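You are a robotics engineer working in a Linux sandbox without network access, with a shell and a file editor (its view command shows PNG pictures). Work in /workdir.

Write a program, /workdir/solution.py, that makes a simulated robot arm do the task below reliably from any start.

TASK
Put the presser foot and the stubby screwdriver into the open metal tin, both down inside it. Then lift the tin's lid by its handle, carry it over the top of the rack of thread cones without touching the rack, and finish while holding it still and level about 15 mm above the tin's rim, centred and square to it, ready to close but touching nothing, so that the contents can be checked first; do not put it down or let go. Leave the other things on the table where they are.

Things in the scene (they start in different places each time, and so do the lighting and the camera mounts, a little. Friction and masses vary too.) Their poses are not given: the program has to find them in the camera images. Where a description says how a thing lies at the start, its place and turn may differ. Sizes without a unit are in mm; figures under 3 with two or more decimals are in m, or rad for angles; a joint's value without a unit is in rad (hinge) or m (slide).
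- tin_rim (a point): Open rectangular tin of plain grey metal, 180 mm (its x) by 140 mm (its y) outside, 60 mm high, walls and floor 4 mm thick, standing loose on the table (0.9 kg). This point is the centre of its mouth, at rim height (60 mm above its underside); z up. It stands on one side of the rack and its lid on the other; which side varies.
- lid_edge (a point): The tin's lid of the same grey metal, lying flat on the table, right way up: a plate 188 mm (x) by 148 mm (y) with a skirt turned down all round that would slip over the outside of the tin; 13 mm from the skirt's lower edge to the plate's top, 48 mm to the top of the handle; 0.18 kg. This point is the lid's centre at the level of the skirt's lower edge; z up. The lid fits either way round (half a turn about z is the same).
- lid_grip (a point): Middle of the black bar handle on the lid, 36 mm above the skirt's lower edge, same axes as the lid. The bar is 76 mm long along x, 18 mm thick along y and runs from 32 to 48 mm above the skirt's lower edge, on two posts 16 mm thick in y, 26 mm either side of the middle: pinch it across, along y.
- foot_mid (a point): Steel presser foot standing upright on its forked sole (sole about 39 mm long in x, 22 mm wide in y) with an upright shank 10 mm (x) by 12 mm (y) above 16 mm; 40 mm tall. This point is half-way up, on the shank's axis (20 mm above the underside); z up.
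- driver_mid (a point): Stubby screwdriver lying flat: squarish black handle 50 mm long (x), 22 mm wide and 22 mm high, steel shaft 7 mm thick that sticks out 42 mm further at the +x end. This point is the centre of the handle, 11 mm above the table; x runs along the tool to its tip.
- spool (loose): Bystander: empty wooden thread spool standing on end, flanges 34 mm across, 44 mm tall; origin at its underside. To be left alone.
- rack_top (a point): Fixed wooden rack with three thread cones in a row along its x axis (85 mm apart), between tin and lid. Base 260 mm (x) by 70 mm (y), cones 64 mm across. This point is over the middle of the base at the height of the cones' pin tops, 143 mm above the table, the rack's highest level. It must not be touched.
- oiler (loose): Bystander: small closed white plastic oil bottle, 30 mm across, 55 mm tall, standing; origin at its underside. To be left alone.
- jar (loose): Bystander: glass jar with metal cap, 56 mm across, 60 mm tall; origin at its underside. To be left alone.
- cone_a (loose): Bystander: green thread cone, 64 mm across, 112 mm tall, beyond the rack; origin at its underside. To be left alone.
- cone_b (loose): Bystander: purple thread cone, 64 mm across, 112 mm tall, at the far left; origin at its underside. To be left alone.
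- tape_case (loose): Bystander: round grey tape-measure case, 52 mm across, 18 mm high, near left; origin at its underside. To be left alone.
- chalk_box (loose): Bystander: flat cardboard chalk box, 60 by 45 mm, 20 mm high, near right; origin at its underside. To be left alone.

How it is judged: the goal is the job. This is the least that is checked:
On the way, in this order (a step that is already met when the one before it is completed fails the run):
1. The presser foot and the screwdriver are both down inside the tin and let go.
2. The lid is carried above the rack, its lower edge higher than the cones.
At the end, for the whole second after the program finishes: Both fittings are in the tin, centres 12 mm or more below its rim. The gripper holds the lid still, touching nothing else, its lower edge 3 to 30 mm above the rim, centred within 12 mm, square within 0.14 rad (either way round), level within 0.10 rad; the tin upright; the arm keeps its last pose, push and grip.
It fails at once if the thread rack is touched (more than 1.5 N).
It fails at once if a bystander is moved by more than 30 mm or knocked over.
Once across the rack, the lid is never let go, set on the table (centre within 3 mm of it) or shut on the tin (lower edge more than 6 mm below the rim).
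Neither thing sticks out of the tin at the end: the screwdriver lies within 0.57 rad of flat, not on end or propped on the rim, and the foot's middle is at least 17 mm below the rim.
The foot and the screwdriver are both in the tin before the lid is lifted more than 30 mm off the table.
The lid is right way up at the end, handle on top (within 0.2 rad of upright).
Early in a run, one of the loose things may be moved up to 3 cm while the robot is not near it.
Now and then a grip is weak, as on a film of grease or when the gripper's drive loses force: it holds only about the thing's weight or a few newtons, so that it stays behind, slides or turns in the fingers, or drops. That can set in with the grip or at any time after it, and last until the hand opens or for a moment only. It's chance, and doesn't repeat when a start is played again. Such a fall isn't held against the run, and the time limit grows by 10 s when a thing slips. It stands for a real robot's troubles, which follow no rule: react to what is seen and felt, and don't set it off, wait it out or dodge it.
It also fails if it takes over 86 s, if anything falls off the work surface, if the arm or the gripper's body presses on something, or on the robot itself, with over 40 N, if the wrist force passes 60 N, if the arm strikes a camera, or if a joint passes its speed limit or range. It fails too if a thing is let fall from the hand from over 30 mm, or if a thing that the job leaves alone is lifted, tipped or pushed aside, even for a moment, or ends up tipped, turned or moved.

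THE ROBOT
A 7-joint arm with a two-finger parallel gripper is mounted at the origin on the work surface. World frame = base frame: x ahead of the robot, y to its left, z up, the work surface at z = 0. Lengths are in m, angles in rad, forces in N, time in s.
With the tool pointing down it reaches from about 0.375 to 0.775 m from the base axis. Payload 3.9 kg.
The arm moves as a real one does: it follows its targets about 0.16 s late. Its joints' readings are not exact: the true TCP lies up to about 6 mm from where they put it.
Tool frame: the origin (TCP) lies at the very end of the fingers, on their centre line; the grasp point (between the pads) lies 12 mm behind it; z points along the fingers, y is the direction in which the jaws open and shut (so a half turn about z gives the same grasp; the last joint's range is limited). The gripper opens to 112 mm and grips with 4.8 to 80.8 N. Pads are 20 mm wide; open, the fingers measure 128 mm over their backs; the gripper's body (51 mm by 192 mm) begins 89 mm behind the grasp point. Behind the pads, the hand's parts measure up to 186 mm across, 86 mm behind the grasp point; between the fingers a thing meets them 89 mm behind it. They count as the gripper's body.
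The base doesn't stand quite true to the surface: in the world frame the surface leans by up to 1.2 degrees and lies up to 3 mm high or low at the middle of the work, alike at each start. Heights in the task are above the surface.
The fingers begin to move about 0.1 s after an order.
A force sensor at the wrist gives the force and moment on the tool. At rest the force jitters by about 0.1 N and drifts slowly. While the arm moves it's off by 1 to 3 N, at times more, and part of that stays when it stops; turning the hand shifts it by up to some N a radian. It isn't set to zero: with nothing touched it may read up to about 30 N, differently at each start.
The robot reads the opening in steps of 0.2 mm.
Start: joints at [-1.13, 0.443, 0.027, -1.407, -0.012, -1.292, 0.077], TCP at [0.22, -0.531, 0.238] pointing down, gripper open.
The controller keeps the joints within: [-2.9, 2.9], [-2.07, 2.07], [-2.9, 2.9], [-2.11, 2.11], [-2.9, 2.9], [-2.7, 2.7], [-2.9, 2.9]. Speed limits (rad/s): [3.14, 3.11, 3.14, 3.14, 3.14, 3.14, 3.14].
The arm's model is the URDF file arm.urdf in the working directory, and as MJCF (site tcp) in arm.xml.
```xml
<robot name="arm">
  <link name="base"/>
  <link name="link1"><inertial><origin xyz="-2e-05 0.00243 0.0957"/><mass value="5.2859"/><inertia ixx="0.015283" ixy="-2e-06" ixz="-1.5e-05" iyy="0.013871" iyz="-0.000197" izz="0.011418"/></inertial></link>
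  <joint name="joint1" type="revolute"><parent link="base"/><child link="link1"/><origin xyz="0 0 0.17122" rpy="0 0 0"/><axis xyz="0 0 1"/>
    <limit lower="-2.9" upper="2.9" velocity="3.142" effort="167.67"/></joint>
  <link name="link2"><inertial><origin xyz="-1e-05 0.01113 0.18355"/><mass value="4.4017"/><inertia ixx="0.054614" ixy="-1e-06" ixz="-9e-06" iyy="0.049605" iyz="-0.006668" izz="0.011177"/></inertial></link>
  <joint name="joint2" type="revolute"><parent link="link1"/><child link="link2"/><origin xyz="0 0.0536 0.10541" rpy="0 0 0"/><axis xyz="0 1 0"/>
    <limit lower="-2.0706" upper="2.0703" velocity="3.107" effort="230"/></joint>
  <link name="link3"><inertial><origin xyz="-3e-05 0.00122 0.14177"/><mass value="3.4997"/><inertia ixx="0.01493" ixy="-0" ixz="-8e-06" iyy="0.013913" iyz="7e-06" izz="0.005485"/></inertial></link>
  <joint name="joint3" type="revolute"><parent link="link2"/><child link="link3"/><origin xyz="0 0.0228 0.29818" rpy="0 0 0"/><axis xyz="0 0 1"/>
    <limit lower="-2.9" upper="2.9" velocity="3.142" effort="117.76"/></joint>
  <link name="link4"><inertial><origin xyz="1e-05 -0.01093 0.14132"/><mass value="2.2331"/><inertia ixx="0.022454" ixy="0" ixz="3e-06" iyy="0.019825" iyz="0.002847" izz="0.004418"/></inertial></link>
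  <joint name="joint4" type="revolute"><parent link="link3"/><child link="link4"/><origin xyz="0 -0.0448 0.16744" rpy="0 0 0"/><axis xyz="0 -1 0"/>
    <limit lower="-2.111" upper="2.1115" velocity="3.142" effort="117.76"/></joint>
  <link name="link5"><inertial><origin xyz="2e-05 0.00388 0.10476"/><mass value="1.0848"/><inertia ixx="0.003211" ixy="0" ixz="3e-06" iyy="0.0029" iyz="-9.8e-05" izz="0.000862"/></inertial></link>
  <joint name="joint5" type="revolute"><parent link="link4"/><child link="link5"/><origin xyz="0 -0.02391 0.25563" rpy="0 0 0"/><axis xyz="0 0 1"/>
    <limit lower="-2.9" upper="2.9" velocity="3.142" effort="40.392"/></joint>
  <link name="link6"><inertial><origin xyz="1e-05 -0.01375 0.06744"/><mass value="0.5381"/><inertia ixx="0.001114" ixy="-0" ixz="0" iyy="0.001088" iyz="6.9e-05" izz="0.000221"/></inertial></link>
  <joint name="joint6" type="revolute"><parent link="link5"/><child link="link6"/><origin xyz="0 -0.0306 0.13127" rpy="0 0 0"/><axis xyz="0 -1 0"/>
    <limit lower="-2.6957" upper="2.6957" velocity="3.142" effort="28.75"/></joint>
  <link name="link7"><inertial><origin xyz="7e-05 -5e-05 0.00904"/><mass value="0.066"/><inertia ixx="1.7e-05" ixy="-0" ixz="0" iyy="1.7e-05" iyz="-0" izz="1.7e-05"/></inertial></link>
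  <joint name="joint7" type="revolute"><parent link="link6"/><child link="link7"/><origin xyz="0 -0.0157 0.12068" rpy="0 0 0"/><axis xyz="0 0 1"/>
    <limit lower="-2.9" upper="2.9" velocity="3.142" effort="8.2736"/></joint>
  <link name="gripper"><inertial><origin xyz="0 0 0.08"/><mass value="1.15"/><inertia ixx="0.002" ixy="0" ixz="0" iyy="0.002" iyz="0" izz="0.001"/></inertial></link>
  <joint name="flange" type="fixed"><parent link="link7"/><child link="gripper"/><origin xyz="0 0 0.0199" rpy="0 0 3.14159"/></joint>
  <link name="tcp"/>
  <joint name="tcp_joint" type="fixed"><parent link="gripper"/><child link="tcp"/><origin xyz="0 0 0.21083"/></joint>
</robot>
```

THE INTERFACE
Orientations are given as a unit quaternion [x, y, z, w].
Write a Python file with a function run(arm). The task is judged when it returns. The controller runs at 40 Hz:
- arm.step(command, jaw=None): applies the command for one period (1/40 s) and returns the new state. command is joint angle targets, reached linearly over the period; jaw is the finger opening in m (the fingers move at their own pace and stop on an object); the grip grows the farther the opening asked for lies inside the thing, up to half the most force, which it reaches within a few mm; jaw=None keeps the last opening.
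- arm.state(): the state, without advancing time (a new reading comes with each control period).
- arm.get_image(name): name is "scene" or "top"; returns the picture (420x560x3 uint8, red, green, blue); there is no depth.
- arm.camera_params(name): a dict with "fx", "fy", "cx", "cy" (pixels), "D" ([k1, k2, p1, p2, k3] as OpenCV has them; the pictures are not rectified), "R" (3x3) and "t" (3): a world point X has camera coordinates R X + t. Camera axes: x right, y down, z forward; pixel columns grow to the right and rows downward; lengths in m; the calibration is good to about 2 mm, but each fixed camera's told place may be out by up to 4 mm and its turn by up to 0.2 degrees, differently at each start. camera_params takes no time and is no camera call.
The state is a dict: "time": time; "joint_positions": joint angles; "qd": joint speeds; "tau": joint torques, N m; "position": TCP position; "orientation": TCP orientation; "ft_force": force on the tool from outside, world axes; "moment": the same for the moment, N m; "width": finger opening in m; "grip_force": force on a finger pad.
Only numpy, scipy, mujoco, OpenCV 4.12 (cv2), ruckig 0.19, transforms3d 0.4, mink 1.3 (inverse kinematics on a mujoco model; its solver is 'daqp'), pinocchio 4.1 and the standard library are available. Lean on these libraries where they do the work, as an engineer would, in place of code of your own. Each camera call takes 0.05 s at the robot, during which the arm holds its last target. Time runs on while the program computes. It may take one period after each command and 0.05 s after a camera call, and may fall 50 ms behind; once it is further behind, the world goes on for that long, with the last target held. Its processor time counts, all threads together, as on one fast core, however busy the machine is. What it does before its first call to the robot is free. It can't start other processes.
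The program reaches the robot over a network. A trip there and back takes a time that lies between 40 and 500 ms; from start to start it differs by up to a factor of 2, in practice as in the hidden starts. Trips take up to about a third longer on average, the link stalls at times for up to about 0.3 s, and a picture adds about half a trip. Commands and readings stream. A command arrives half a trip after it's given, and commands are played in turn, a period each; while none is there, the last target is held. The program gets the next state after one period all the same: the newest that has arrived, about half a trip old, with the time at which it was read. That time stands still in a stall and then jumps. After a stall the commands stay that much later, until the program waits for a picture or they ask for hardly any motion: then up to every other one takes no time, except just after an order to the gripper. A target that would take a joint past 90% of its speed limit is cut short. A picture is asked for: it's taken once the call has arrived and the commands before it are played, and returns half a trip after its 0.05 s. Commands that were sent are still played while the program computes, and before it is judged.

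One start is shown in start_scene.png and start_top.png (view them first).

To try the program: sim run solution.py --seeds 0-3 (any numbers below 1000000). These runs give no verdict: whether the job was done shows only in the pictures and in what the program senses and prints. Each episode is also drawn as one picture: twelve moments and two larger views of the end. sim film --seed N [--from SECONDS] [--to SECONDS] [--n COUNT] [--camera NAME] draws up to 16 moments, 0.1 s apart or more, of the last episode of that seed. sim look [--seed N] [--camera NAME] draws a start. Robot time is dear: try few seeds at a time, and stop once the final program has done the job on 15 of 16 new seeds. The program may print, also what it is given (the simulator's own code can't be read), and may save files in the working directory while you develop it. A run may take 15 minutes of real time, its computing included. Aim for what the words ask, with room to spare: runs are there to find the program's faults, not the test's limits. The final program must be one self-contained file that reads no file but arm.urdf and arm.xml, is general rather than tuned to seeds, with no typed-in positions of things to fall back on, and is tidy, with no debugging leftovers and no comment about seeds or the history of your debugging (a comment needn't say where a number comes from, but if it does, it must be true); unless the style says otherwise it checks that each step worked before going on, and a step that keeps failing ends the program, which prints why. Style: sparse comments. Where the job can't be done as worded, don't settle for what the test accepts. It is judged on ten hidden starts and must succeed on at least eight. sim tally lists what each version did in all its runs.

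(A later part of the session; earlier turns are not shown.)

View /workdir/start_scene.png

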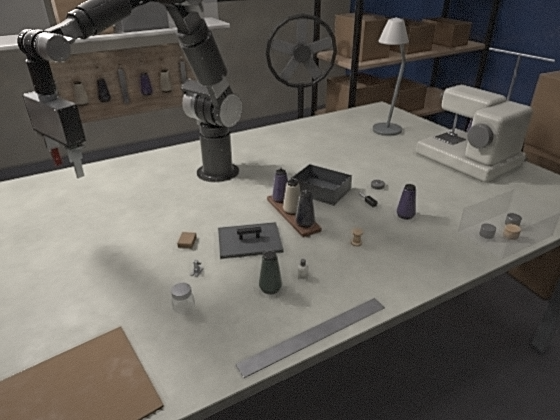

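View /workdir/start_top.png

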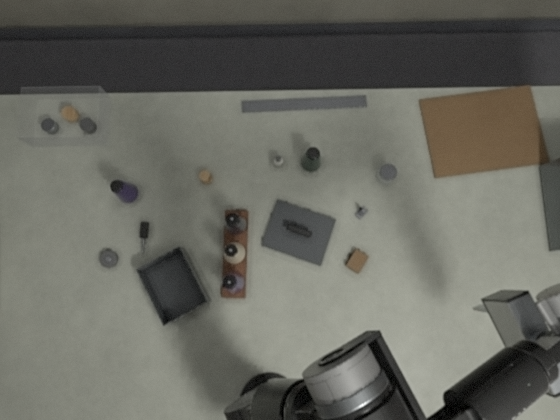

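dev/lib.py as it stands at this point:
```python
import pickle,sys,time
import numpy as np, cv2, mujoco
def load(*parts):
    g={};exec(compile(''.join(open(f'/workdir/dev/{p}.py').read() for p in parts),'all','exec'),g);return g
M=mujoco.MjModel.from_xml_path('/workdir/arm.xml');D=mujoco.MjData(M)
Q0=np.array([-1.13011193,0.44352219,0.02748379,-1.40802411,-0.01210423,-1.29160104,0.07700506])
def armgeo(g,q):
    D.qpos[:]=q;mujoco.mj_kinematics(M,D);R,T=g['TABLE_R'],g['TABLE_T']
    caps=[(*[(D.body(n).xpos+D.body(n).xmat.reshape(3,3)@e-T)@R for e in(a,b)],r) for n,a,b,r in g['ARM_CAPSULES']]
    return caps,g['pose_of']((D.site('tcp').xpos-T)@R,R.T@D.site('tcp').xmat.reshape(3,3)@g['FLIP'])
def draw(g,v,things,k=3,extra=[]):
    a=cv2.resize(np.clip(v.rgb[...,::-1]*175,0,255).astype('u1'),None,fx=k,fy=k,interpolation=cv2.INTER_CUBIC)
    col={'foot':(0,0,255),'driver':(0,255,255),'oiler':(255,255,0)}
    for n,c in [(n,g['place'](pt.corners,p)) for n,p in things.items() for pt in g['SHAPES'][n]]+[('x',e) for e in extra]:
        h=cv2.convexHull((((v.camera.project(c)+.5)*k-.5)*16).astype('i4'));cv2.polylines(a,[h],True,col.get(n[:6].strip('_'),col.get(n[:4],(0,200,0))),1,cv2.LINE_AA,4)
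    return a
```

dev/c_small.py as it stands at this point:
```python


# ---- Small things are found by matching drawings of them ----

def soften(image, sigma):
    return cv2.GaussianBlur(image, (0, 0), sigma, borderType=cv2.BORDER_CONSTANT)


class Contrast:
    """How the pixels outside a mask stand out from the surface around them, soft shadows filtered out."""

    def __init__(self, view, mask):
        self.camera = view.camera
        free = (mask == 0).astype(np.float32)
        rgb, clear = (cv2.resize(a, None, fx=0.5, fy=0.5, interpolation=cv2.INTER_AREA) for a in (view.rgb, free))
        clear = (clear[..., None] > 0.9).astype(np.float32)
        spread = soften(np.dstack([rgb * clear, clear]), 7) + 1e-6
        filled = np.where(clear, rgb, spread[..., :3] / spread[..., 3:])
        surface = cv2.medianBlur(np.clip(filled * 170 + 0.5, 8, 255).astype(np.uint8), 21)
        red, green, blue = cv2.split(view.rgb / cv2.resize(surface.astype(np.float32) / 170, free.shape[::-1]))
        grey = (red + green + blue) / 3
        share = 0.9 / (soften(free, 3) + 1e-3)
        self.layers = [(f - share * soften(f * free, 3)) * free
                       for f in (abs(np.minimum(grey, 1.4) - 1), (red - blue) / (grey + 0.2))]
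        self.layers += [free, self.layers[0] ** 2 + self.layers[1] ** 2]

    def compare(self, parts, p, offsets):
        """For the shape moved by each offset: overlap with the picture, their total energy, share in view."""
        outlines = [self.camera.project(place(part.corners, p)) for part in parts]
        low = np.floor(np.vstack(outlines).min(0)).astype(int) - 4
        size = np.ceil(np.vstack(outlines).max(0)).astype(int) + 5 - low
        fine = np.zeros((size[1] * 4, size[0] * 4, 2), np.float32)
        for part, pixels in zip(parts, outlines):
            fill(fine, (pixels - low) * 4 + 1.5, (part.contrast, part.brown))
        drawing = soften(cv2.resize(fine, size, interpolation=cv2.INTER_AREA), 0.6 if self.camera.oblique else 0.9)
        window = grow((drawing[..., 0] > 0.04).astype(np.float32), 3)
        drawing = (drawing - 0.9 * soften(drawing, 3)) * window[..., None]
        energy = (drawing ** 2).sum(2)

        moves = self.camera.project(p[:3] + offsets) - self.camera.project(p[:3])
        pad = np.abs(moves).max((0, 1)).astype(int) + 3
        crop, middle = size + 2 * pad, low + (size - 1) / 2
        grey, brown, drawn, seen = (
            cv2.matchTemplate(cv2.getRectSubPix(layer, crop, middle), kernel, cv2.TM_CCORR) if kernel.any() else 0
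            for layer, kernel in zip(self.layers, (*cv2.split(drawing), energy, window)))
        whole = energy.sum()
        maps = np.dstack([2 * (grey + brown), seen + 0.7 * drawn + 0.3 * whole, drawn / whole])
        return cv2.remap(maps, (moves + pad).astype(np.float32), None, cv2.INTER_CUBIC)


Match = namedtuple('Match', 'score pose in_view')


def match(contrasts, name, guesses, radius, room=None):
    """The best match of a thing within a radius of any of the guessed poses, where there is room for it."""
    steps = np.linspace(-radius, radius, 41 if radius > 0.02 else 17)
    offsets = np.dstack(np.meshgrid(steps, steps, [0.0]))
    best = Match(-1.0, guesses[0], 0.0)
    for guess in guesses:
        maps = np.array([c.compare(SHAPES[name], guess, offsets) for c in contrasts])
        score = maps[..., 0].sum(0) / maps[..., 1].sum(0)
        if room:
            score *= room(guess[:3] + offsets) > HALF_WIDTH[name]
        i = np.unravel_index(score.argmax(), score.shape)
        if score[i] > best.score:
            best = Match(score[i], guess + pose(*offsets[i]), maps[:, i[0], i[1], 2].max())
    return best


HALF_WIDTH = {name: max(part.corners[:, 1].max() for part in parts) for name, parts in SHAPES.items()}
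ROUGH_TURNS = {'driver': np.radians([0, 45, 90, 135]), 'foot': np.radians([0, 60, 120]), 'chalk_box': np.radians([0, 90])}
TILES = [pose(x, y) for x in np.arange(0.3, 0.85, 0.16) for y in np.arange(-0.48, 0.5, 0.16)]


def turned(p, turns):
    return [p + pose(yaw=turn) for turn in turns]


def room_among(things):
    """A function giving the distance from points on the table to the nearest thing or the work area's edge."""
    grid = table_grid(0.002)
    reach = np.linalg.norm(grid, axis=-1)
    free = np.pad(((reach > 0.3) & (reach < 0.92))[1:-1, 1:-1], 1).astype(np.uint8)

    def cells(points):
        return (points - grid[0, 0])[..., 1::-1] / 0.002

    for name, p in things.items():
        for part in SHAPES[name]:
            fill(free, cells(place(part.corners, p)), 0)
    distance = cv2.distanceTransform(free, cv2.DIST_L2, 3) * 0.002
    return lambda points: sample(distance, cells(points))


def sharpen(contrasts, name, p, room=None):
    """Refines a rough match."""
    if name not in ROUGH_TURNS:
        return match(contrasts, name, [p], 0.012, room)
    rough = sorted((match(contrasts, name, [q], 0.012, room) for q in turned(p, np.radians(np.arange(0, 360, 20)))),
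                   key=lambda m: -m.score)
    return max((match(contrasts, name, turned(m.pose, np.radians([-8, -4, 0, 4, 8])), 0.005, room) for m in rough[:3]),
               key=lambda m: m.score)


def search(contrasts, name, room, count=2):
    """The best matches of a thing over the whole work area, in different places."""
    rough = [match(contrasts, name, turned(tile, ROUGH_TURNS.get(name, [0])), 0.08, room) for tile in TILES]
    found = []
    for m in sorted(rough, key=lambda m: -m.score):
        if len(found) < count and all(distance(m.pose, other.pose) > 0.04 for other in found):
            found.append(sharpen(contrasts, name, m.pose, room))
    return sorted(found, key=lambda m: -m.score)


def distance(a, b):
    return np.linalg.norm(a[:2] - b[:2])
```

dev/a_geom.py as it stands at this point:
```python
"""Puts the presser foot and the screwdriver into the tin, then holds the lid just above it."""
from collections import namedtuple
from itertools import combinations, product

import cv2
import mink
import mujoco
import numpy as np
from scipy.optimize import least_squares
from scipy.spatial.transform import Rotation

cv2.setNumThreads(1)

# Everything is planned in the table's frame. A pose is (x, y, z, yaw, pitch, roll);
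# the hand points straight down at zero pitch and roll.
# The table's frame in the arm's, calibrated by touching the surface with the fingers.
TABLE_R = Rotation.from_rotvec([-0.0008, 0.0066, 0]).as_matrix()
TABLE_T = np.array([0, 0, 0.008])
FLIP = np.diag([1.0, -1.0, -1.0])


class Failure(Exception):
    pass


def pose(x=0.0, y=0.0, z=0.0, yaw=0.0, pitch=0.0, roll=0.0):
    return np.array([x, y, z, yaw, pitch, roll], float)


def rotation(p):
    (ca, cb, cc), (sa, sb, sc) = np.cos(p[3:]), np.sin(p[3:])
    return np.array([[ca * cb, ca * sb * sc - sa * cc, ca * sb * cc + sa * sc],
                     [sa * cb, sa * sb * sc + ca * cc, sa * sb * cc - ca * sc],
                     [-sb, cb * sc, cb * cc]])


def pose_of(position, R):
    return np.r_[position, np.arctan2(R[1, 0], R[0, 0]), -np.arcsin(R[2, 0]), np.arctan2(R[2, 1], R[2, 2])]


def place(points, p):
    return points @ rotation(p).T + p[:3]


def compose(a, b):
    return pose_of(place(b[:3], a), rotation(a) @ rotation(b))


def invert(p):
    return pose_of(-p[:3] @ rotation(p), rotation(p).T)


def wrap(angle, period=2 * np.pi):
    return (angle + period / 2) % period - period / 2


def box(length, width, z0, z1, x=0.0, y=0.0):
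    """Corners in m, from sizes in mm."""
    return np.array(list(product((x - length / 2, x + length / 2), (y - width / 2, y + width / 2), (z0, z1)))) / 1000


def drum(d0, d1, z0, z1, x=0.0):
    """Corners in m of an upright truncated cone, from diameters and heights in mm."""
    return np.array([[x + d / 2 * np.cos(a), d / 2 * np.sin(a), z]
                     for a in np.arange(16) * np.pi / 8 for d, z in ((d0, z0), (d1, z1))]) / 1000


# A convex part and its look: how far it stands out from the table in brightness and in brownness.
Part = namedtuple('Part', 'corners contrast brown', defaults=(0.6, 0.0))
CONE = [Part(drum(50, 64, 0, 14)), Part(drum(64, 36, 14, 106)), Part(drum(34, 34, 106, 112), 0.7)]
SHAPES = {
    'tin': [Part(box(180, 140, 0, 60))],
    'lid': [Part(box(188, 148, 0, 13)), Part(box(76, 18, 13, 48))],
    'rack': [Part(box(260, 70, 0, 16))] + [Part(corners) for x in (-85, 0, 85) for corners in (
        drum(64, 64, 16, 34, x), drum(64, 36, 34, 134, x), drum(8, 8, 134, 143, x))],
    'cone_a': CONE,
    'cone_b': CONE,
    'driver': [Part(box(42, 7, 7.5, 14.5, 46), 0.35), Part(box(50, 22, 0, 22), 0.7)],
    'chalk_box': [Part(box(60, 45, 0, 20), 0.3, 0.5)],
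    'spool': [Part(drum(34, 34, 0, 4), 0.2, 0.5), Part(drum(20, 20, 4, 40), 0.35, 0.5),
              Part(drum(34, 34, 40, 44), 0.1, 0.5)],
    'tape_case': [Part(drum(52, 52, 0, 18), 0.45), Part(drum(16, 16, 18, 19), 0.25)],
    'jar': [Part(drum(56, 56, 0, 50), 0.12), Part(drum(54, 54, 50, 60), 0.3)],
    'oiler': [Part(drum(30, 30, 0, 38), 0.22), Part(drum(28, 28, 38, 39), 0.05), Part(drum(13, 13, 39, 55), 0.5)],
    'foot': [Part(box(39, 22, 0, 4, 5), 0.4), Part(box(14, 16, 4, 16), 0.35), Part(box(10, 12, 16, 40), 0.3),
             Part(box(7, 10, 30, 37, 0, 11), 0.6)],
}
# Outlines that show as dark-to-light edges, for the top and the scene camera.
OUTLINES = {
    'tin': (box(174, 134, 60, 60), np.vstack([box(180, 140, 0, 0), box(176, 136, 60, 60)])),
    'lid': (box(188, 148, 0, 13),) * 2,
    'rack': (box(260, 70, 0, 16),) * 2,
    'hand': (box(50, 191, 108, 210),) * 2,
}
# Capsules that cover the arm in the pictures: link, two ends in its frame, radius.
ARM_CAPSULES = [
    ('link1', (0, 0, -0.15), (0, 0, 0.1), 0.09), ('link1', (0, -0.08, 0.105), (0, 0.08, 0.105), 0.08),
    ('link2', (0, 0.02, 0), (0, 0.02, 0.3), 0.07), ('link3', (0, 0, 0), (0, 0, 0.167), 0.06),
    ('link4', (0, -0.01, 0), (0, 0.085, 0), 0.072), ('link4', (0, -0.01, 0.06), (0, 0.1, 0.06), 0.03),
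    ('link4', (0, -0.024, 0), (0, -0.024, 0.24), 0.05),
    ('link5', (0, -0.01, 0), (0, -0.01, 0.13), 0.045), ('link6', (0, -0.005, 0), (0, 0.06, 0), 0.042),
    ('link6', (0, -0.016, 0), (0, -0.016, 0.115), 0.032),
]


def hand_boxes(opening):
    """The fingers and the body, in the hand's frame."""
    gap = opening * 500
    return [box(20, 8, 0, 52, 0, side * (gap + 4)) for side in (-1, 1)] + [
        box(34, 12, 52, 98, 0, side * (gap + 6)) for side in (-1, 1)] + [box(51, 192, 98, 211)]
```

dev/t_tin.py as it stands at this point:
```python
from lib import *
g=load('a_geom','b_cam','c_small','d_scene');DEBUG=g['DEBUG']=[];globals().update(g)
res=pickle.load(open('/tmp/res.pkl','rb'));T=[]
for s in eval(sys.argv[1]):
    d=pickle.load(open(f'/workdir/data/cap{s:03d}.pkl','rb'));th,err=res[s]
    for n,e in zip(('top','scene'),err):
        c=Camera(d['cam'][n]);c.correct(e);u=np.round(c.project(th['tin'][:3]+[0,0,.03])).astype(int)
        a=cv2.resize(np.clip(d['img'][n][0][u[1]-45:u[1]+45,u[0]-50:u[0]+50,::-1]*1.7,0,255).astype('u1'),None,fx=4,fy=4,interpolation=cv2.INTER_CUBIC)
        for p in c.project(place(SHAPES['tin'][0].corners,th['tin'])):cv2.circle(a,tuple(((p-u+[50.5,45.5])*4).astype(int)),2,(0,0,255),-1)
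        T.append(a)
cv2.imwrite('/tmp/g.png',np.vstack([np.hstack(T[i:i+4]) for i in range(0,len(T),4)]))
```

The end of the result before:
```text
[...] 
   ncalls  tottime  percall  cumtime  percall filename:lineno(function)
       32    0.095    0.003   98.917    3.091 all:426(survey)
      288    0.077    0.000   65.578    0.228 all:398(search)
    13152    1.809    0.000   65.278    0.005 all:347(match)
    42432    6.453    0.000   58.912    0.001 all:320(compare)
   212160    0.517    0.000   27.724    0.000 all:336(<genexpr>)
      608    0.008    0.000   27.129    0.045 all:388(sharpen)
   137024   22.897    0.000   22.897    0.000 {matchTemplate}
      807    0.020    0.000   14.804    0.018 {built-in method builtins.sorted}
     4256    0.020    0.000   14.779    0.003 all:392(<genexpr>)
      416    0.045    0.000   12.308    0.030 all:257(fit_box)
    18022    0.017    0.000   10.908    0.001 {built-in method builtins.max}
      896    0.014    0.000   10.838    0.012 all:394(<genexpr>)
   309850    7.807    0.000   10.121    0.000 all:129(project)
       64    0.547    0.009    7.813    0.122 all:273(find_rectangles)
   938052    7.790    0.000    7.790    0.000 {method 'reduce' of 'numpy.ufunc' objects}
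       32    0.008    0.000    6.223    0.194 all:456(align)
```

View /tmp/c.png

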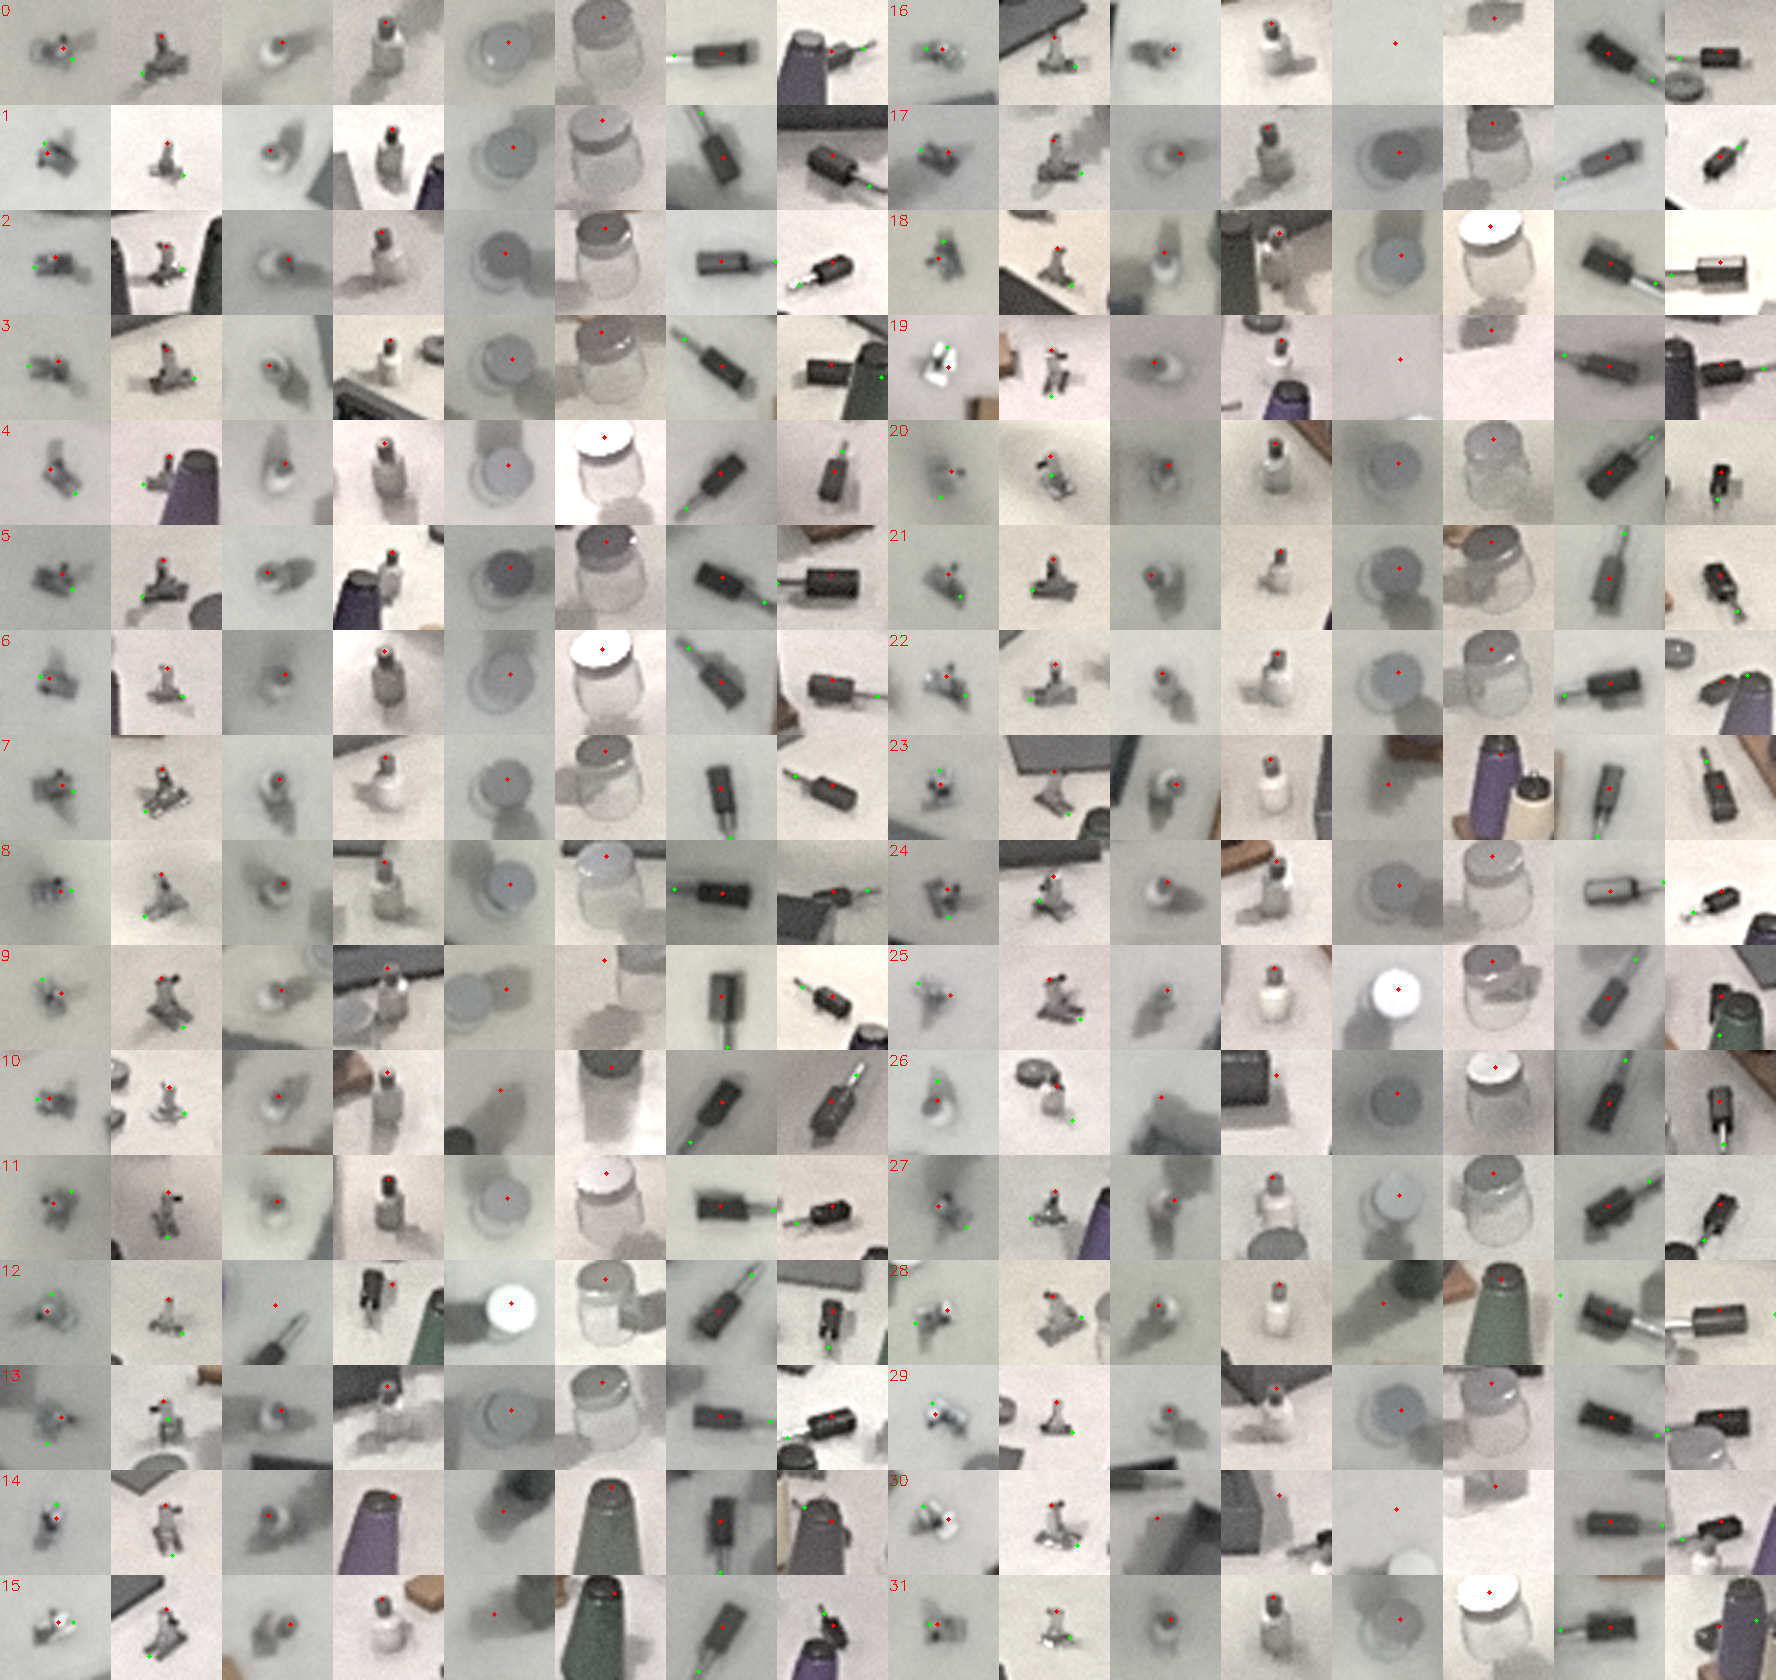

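```bash
cd /workdir/dev; python - <<'E'
s=open('c_small.py').read()
s=s.replace("(part.contrast, part.brown))","(part.contrast[self.camera.oblique], part.brown))");open('c_small.py','w').write(s)
import re
s=open('a_geom.py').read()
s=s.replace("defaults=(0.6, 0.0)","defaults=((0.6, 0.6), 0.0)")
s=re.sub(r"(Part\((?:box|drum)\([^)]*\)), (0\.\d+)",r"\1, (\2, \2)",s);open('a_geom.py','w').write(s)
E
cat > tune.py <<'E'
from lib import *
from scipy.optimize import minimize
g=load('a_geom','b_cam','c_small','d_scene');globals().update(g)
res=pickle.load(open('/tmp/res.pkl','rb'));name=sys.argv[1]
bad={'foot':[26],'oiler':[12,26,30],'jar':[9,10,14,15,16,19,23,28,30],'driver':[28]}[name]
data=[]
for s in range(32):
    if s in bad:continue
    d=pickle.load(open(f'/workdir/data/cap{s:03d}.pkl','rb'));th,err=res[s];cs=[]
    for n,e in zip(('top','scene'),err):
        c=Camera(d['cam'][n]);c.correct(e);v=View(c,d['img'][n][0],*armgeo(g,Q0),.112);cs.append(Contrast(v,v.cover(without(th,name,'jar','oiler','foot'))))
    data.append([cs,th[name]])
C=lambda a,b:(a/50,b/50)
MODELS={
'foot':([39,22,4,5, 20,20, 14,16,16,0,17,17, 10,12,15,15, 7,10,33,0,11,7,30,30, 14,6,5,5],lambda v:[Part(box(v[0],v[1],0,v[2],v[3]),C(*v[4:6])),Part(box(v[24],v[25],0,v[2],v[3]+v[0]/2-v[24]/2),C(*v[26:28])),Part(box(v[6],v[7],4,v[8],v[9]),C(*v[10:12])),Part(box(v[12],v[13],16,40),C(*v[14:16])),Part(box(v[16],v[17],v[18]-v[21]/2,v[18]+v[21]/2,v[19],v[20]),C(*v[22:24]))]),
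'oiler':([30,38,11,11,28,2,2,13,39,55,25,25],lambda v:[Part(drum(v[0],v[0],0,v[1]),C(*v[2:4])),Part(drum(v[4],v[4],v[1],v[1]+1),C(*v[5:7])),Part(drum(v[7],v[7],v[8],v[9]),C(*v[10:12]))]),
'jar':([56,48,6,6,50,3,3,50,50,60,15,15,46,15,15],lambda v:[Part(drum(v[0],v[0],0,v[1]),C(*v[2:4])),Part(drum(v[4],v[4],2,v[1]),C(*v[5:7])),Part(drum(v[7],v[7],v[8],v[9]),C(*v[10:12])),Part(drum(v[12],v[12],v[9],v[9]),C(*v[13:15]))]),
'driver':([42,7,17,17,50,22,22,35,35],lambda v:[Part(box(v[0],v[1],11-v[1]/2,11+v[1]/2,25+v[0]/2),C(*v[2:4])),Part(box(v[4],v[5],0,v[6]),C(*v[7:9]))])}
x,f=MODELS[name];x=np.array(x,float)
def sc(x):
    SHAPES[name]=f(x);return np.mean([match(cs,name,[p],.004).score for cs,p in data])
for it,step in enumerate((3,2,2,1,1)):
    SHAPES[name]=f(x)
    for e in data:e[1]=sharpen(e[0],name,e[1]).pose
    best=sc(x);print(name,it,round(best,3),x.tolist(),flush=True)
    for i in range(len(x)):
        for sg in(1,-1):
            moved=False
            while True:
                y=x.copy();y[i]+=sg*step;b=sc(y)
                if b>best+2e-4:x,best,moved=y,b,True
                else:break
            if moved:break
print(name,best,x.tolist())
E
for n in foot oiler jar driver; do OMP_NUM_THREADS=1 python tune.py $n > /tmp/tune_$n & done; wait; cat /tmp/tune_*
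```

```text
driver 0 0.789 [42.0, 7.0, 17.0, 17.0, 50.0, 22.0, 22.0, 35.0, 35.0]
driver 1 0.836 [42.0, 7.0, 17.0, 17.0, 44.0, 19.0, 19.0, 32.0, 35.0]
driver 2 0.844 [42.0, 7.0, 17.0, 15.0, 48.0, 19.0, 19.0, 32.0, 33.0]
driver 3 0.845 [42.0, 7.0, 17.0, 15.0, 48.0, 19.0, 19.0, 32.0, 33.0]
driver 4 0.847 [42.0, 6.0, 17.0, 15.0, 47.0, 20.0, 18.0, 32.0, 33.0]
driver 0.84754324 [42.0, 6.0, 17.0, 15.0, 47.0, 20.0, 19.0, 32.0, 33.0]
foot 0 0.722 [39.0, 22.0, 4.0, 5.0, 20.0, 20.0, 14.0, 16.0, 16.0, 0.0, 17.0, 17.0, 10.0, 12.0, 15.0, 15.0, 7.0, 10.0, 33.0, 0.0, 11.0, 7.0, 30.0, 30.0, 14.0, 6.0, 5.0, 5.0]
foot 1 0.802 [39.0, 19.0, 1.0, 2.0, 20.0, 32.0, 14.0, 10.0, 16.0, 0.0, 26.0, 20.0, 7.0, 9.0, 9.0, 18.0, 4.0, 7.0, 33.0, 0.0, 11.0, 7.0, 42.0, 36.0, 8.0, 3.0, 2.0, 5.0]
foot 2 0.82 [39.0, 21.0, 1.0, 2.0, 18.0, 28.0, 16.0, 10.0, 16.0, 0.0, 26.0, 22.0, 7.0, 9.0, 9.0, 18.0, 4.0, 7.0, 33.0, 0.0, 11.0, 5.0, 42.0, 38.0, 6.0, 3.0, 2.0, 5.0]
foot 3 0.822 [39.0, 23.0, 1.0, 2.0, 16.0, 28.0, 16.0, 10.0, 16.0, 0.0, 26.0, 22.0, 7.0, 9.0, 9.0, 18.0, 4.0, 7.0, 33.0, 0.0, 11.0, 5.0, 42.0, 38.0, 4.0, 3.0, 2.0, 5.0]
foot 4 0.826 [39.0, 22.0, 2.0, 1.0, 16.0, 27.0, 15.0, 10.0, 16.0, 0.0, 26.0, 22.0, 8.0, 9.0, 9.0, 18.0, 4.0, 7.0, 33.0, -1.0, 10.0, 5.0, 42.0, 38.0, 3.0, 3.0, 2.0, 5.0]
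foot 0.82744956 [39.0, 22.0, 2.0, 1.0, 16.0, 27.0, 15.0, 10.0, 16.0, 0.0, 26.0, 22.0, 8.0, 9.0, 9.0, 18.0, 4.0, 8.0, 33.0, 0.0, 10.0, 4.0, 42.0, 38.0, 2.0, 3.0, 2.0, 5.0]
jar 0 0.575 [56.0, 48.0, 6.0, 6.0, 50.0, 3.0, 3.0, 50.0, 50.0, 60.0, 15.0, 15.0, 46.0, 15.0, 15.0]
jar 1 0.644 [56.0, 27.0, 12.0, 9.0, 47.0, 6.0, 0.0, 50.0, 47.0, 57.0, 18.0, 18.0, 49.0, 12.0, 18.0]
jar 2 0.657 [54.0, 27.0, 12.0, 9.0, 47.0, 4.0, 0.0, 50.0, 45.0, 57.0, 16.0, 18.0, 49.0, 12.0, 18.0]
jar 3 0.657 [54.0, 27.0, 12.0, 9.0, 47.0, 4.0, 0.0, 50.0, 45.0, 57.0, 16.0, 18.0, 49.0, 12.0, 18.0]
jar 4 0.663 [54.0, 27.0, 12.0, 8.0, 47.0, 4.0, 0.0, 49.0, 44.0, 58.0, 16.0, 18.0, 47.0, 12.0, 20.0]
jar 0.6679526 [54.0, 27.0, 12.0, 8.0, 47.0, 4.0, 0.0, 48.0, 44.0, 59.0, 16.0, 18.0, 45.0, 12.0, 21.0]
oiler 0 0.656 [30.0, 38.0, 11.0, 11.0, 28.0, 2.0, 2.0, 13.0, 39.0, 55.0, 25.0, 25.0]
oiler 1 0.684 [30.0, 32.0, 8.0, 11.0, 31.0, 2.0, 5.0, 13.0, 39.0, 52.0, 25.0, 31.0]
oiler 2 0.685 [30.0, 32.0, 10.0, 11.0, 31.0, 2.0, 7.0, 13.0, 39.0, 52.0, 25.0, 33.0]
oiler 3 0.688 [30.0, 30.0, 12.0, 11.0, 31.0, 2.0, 7.0, 13.0, 39.0, 52.0, 25.0, 33.0]
oiler 4 0.689 [30.0, 29.0, 12.0, 12.0, 31.0, 2.0, 8.0, 13.0, 39.0, 52.0, 25.0, 33.0]
oiler 0.689255 [30.0, 28.0, 12.0, 12.0, 31.0, 2.0, 9.0, 13.0, 39.0, 52.0, 25.0, 33.0]
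```

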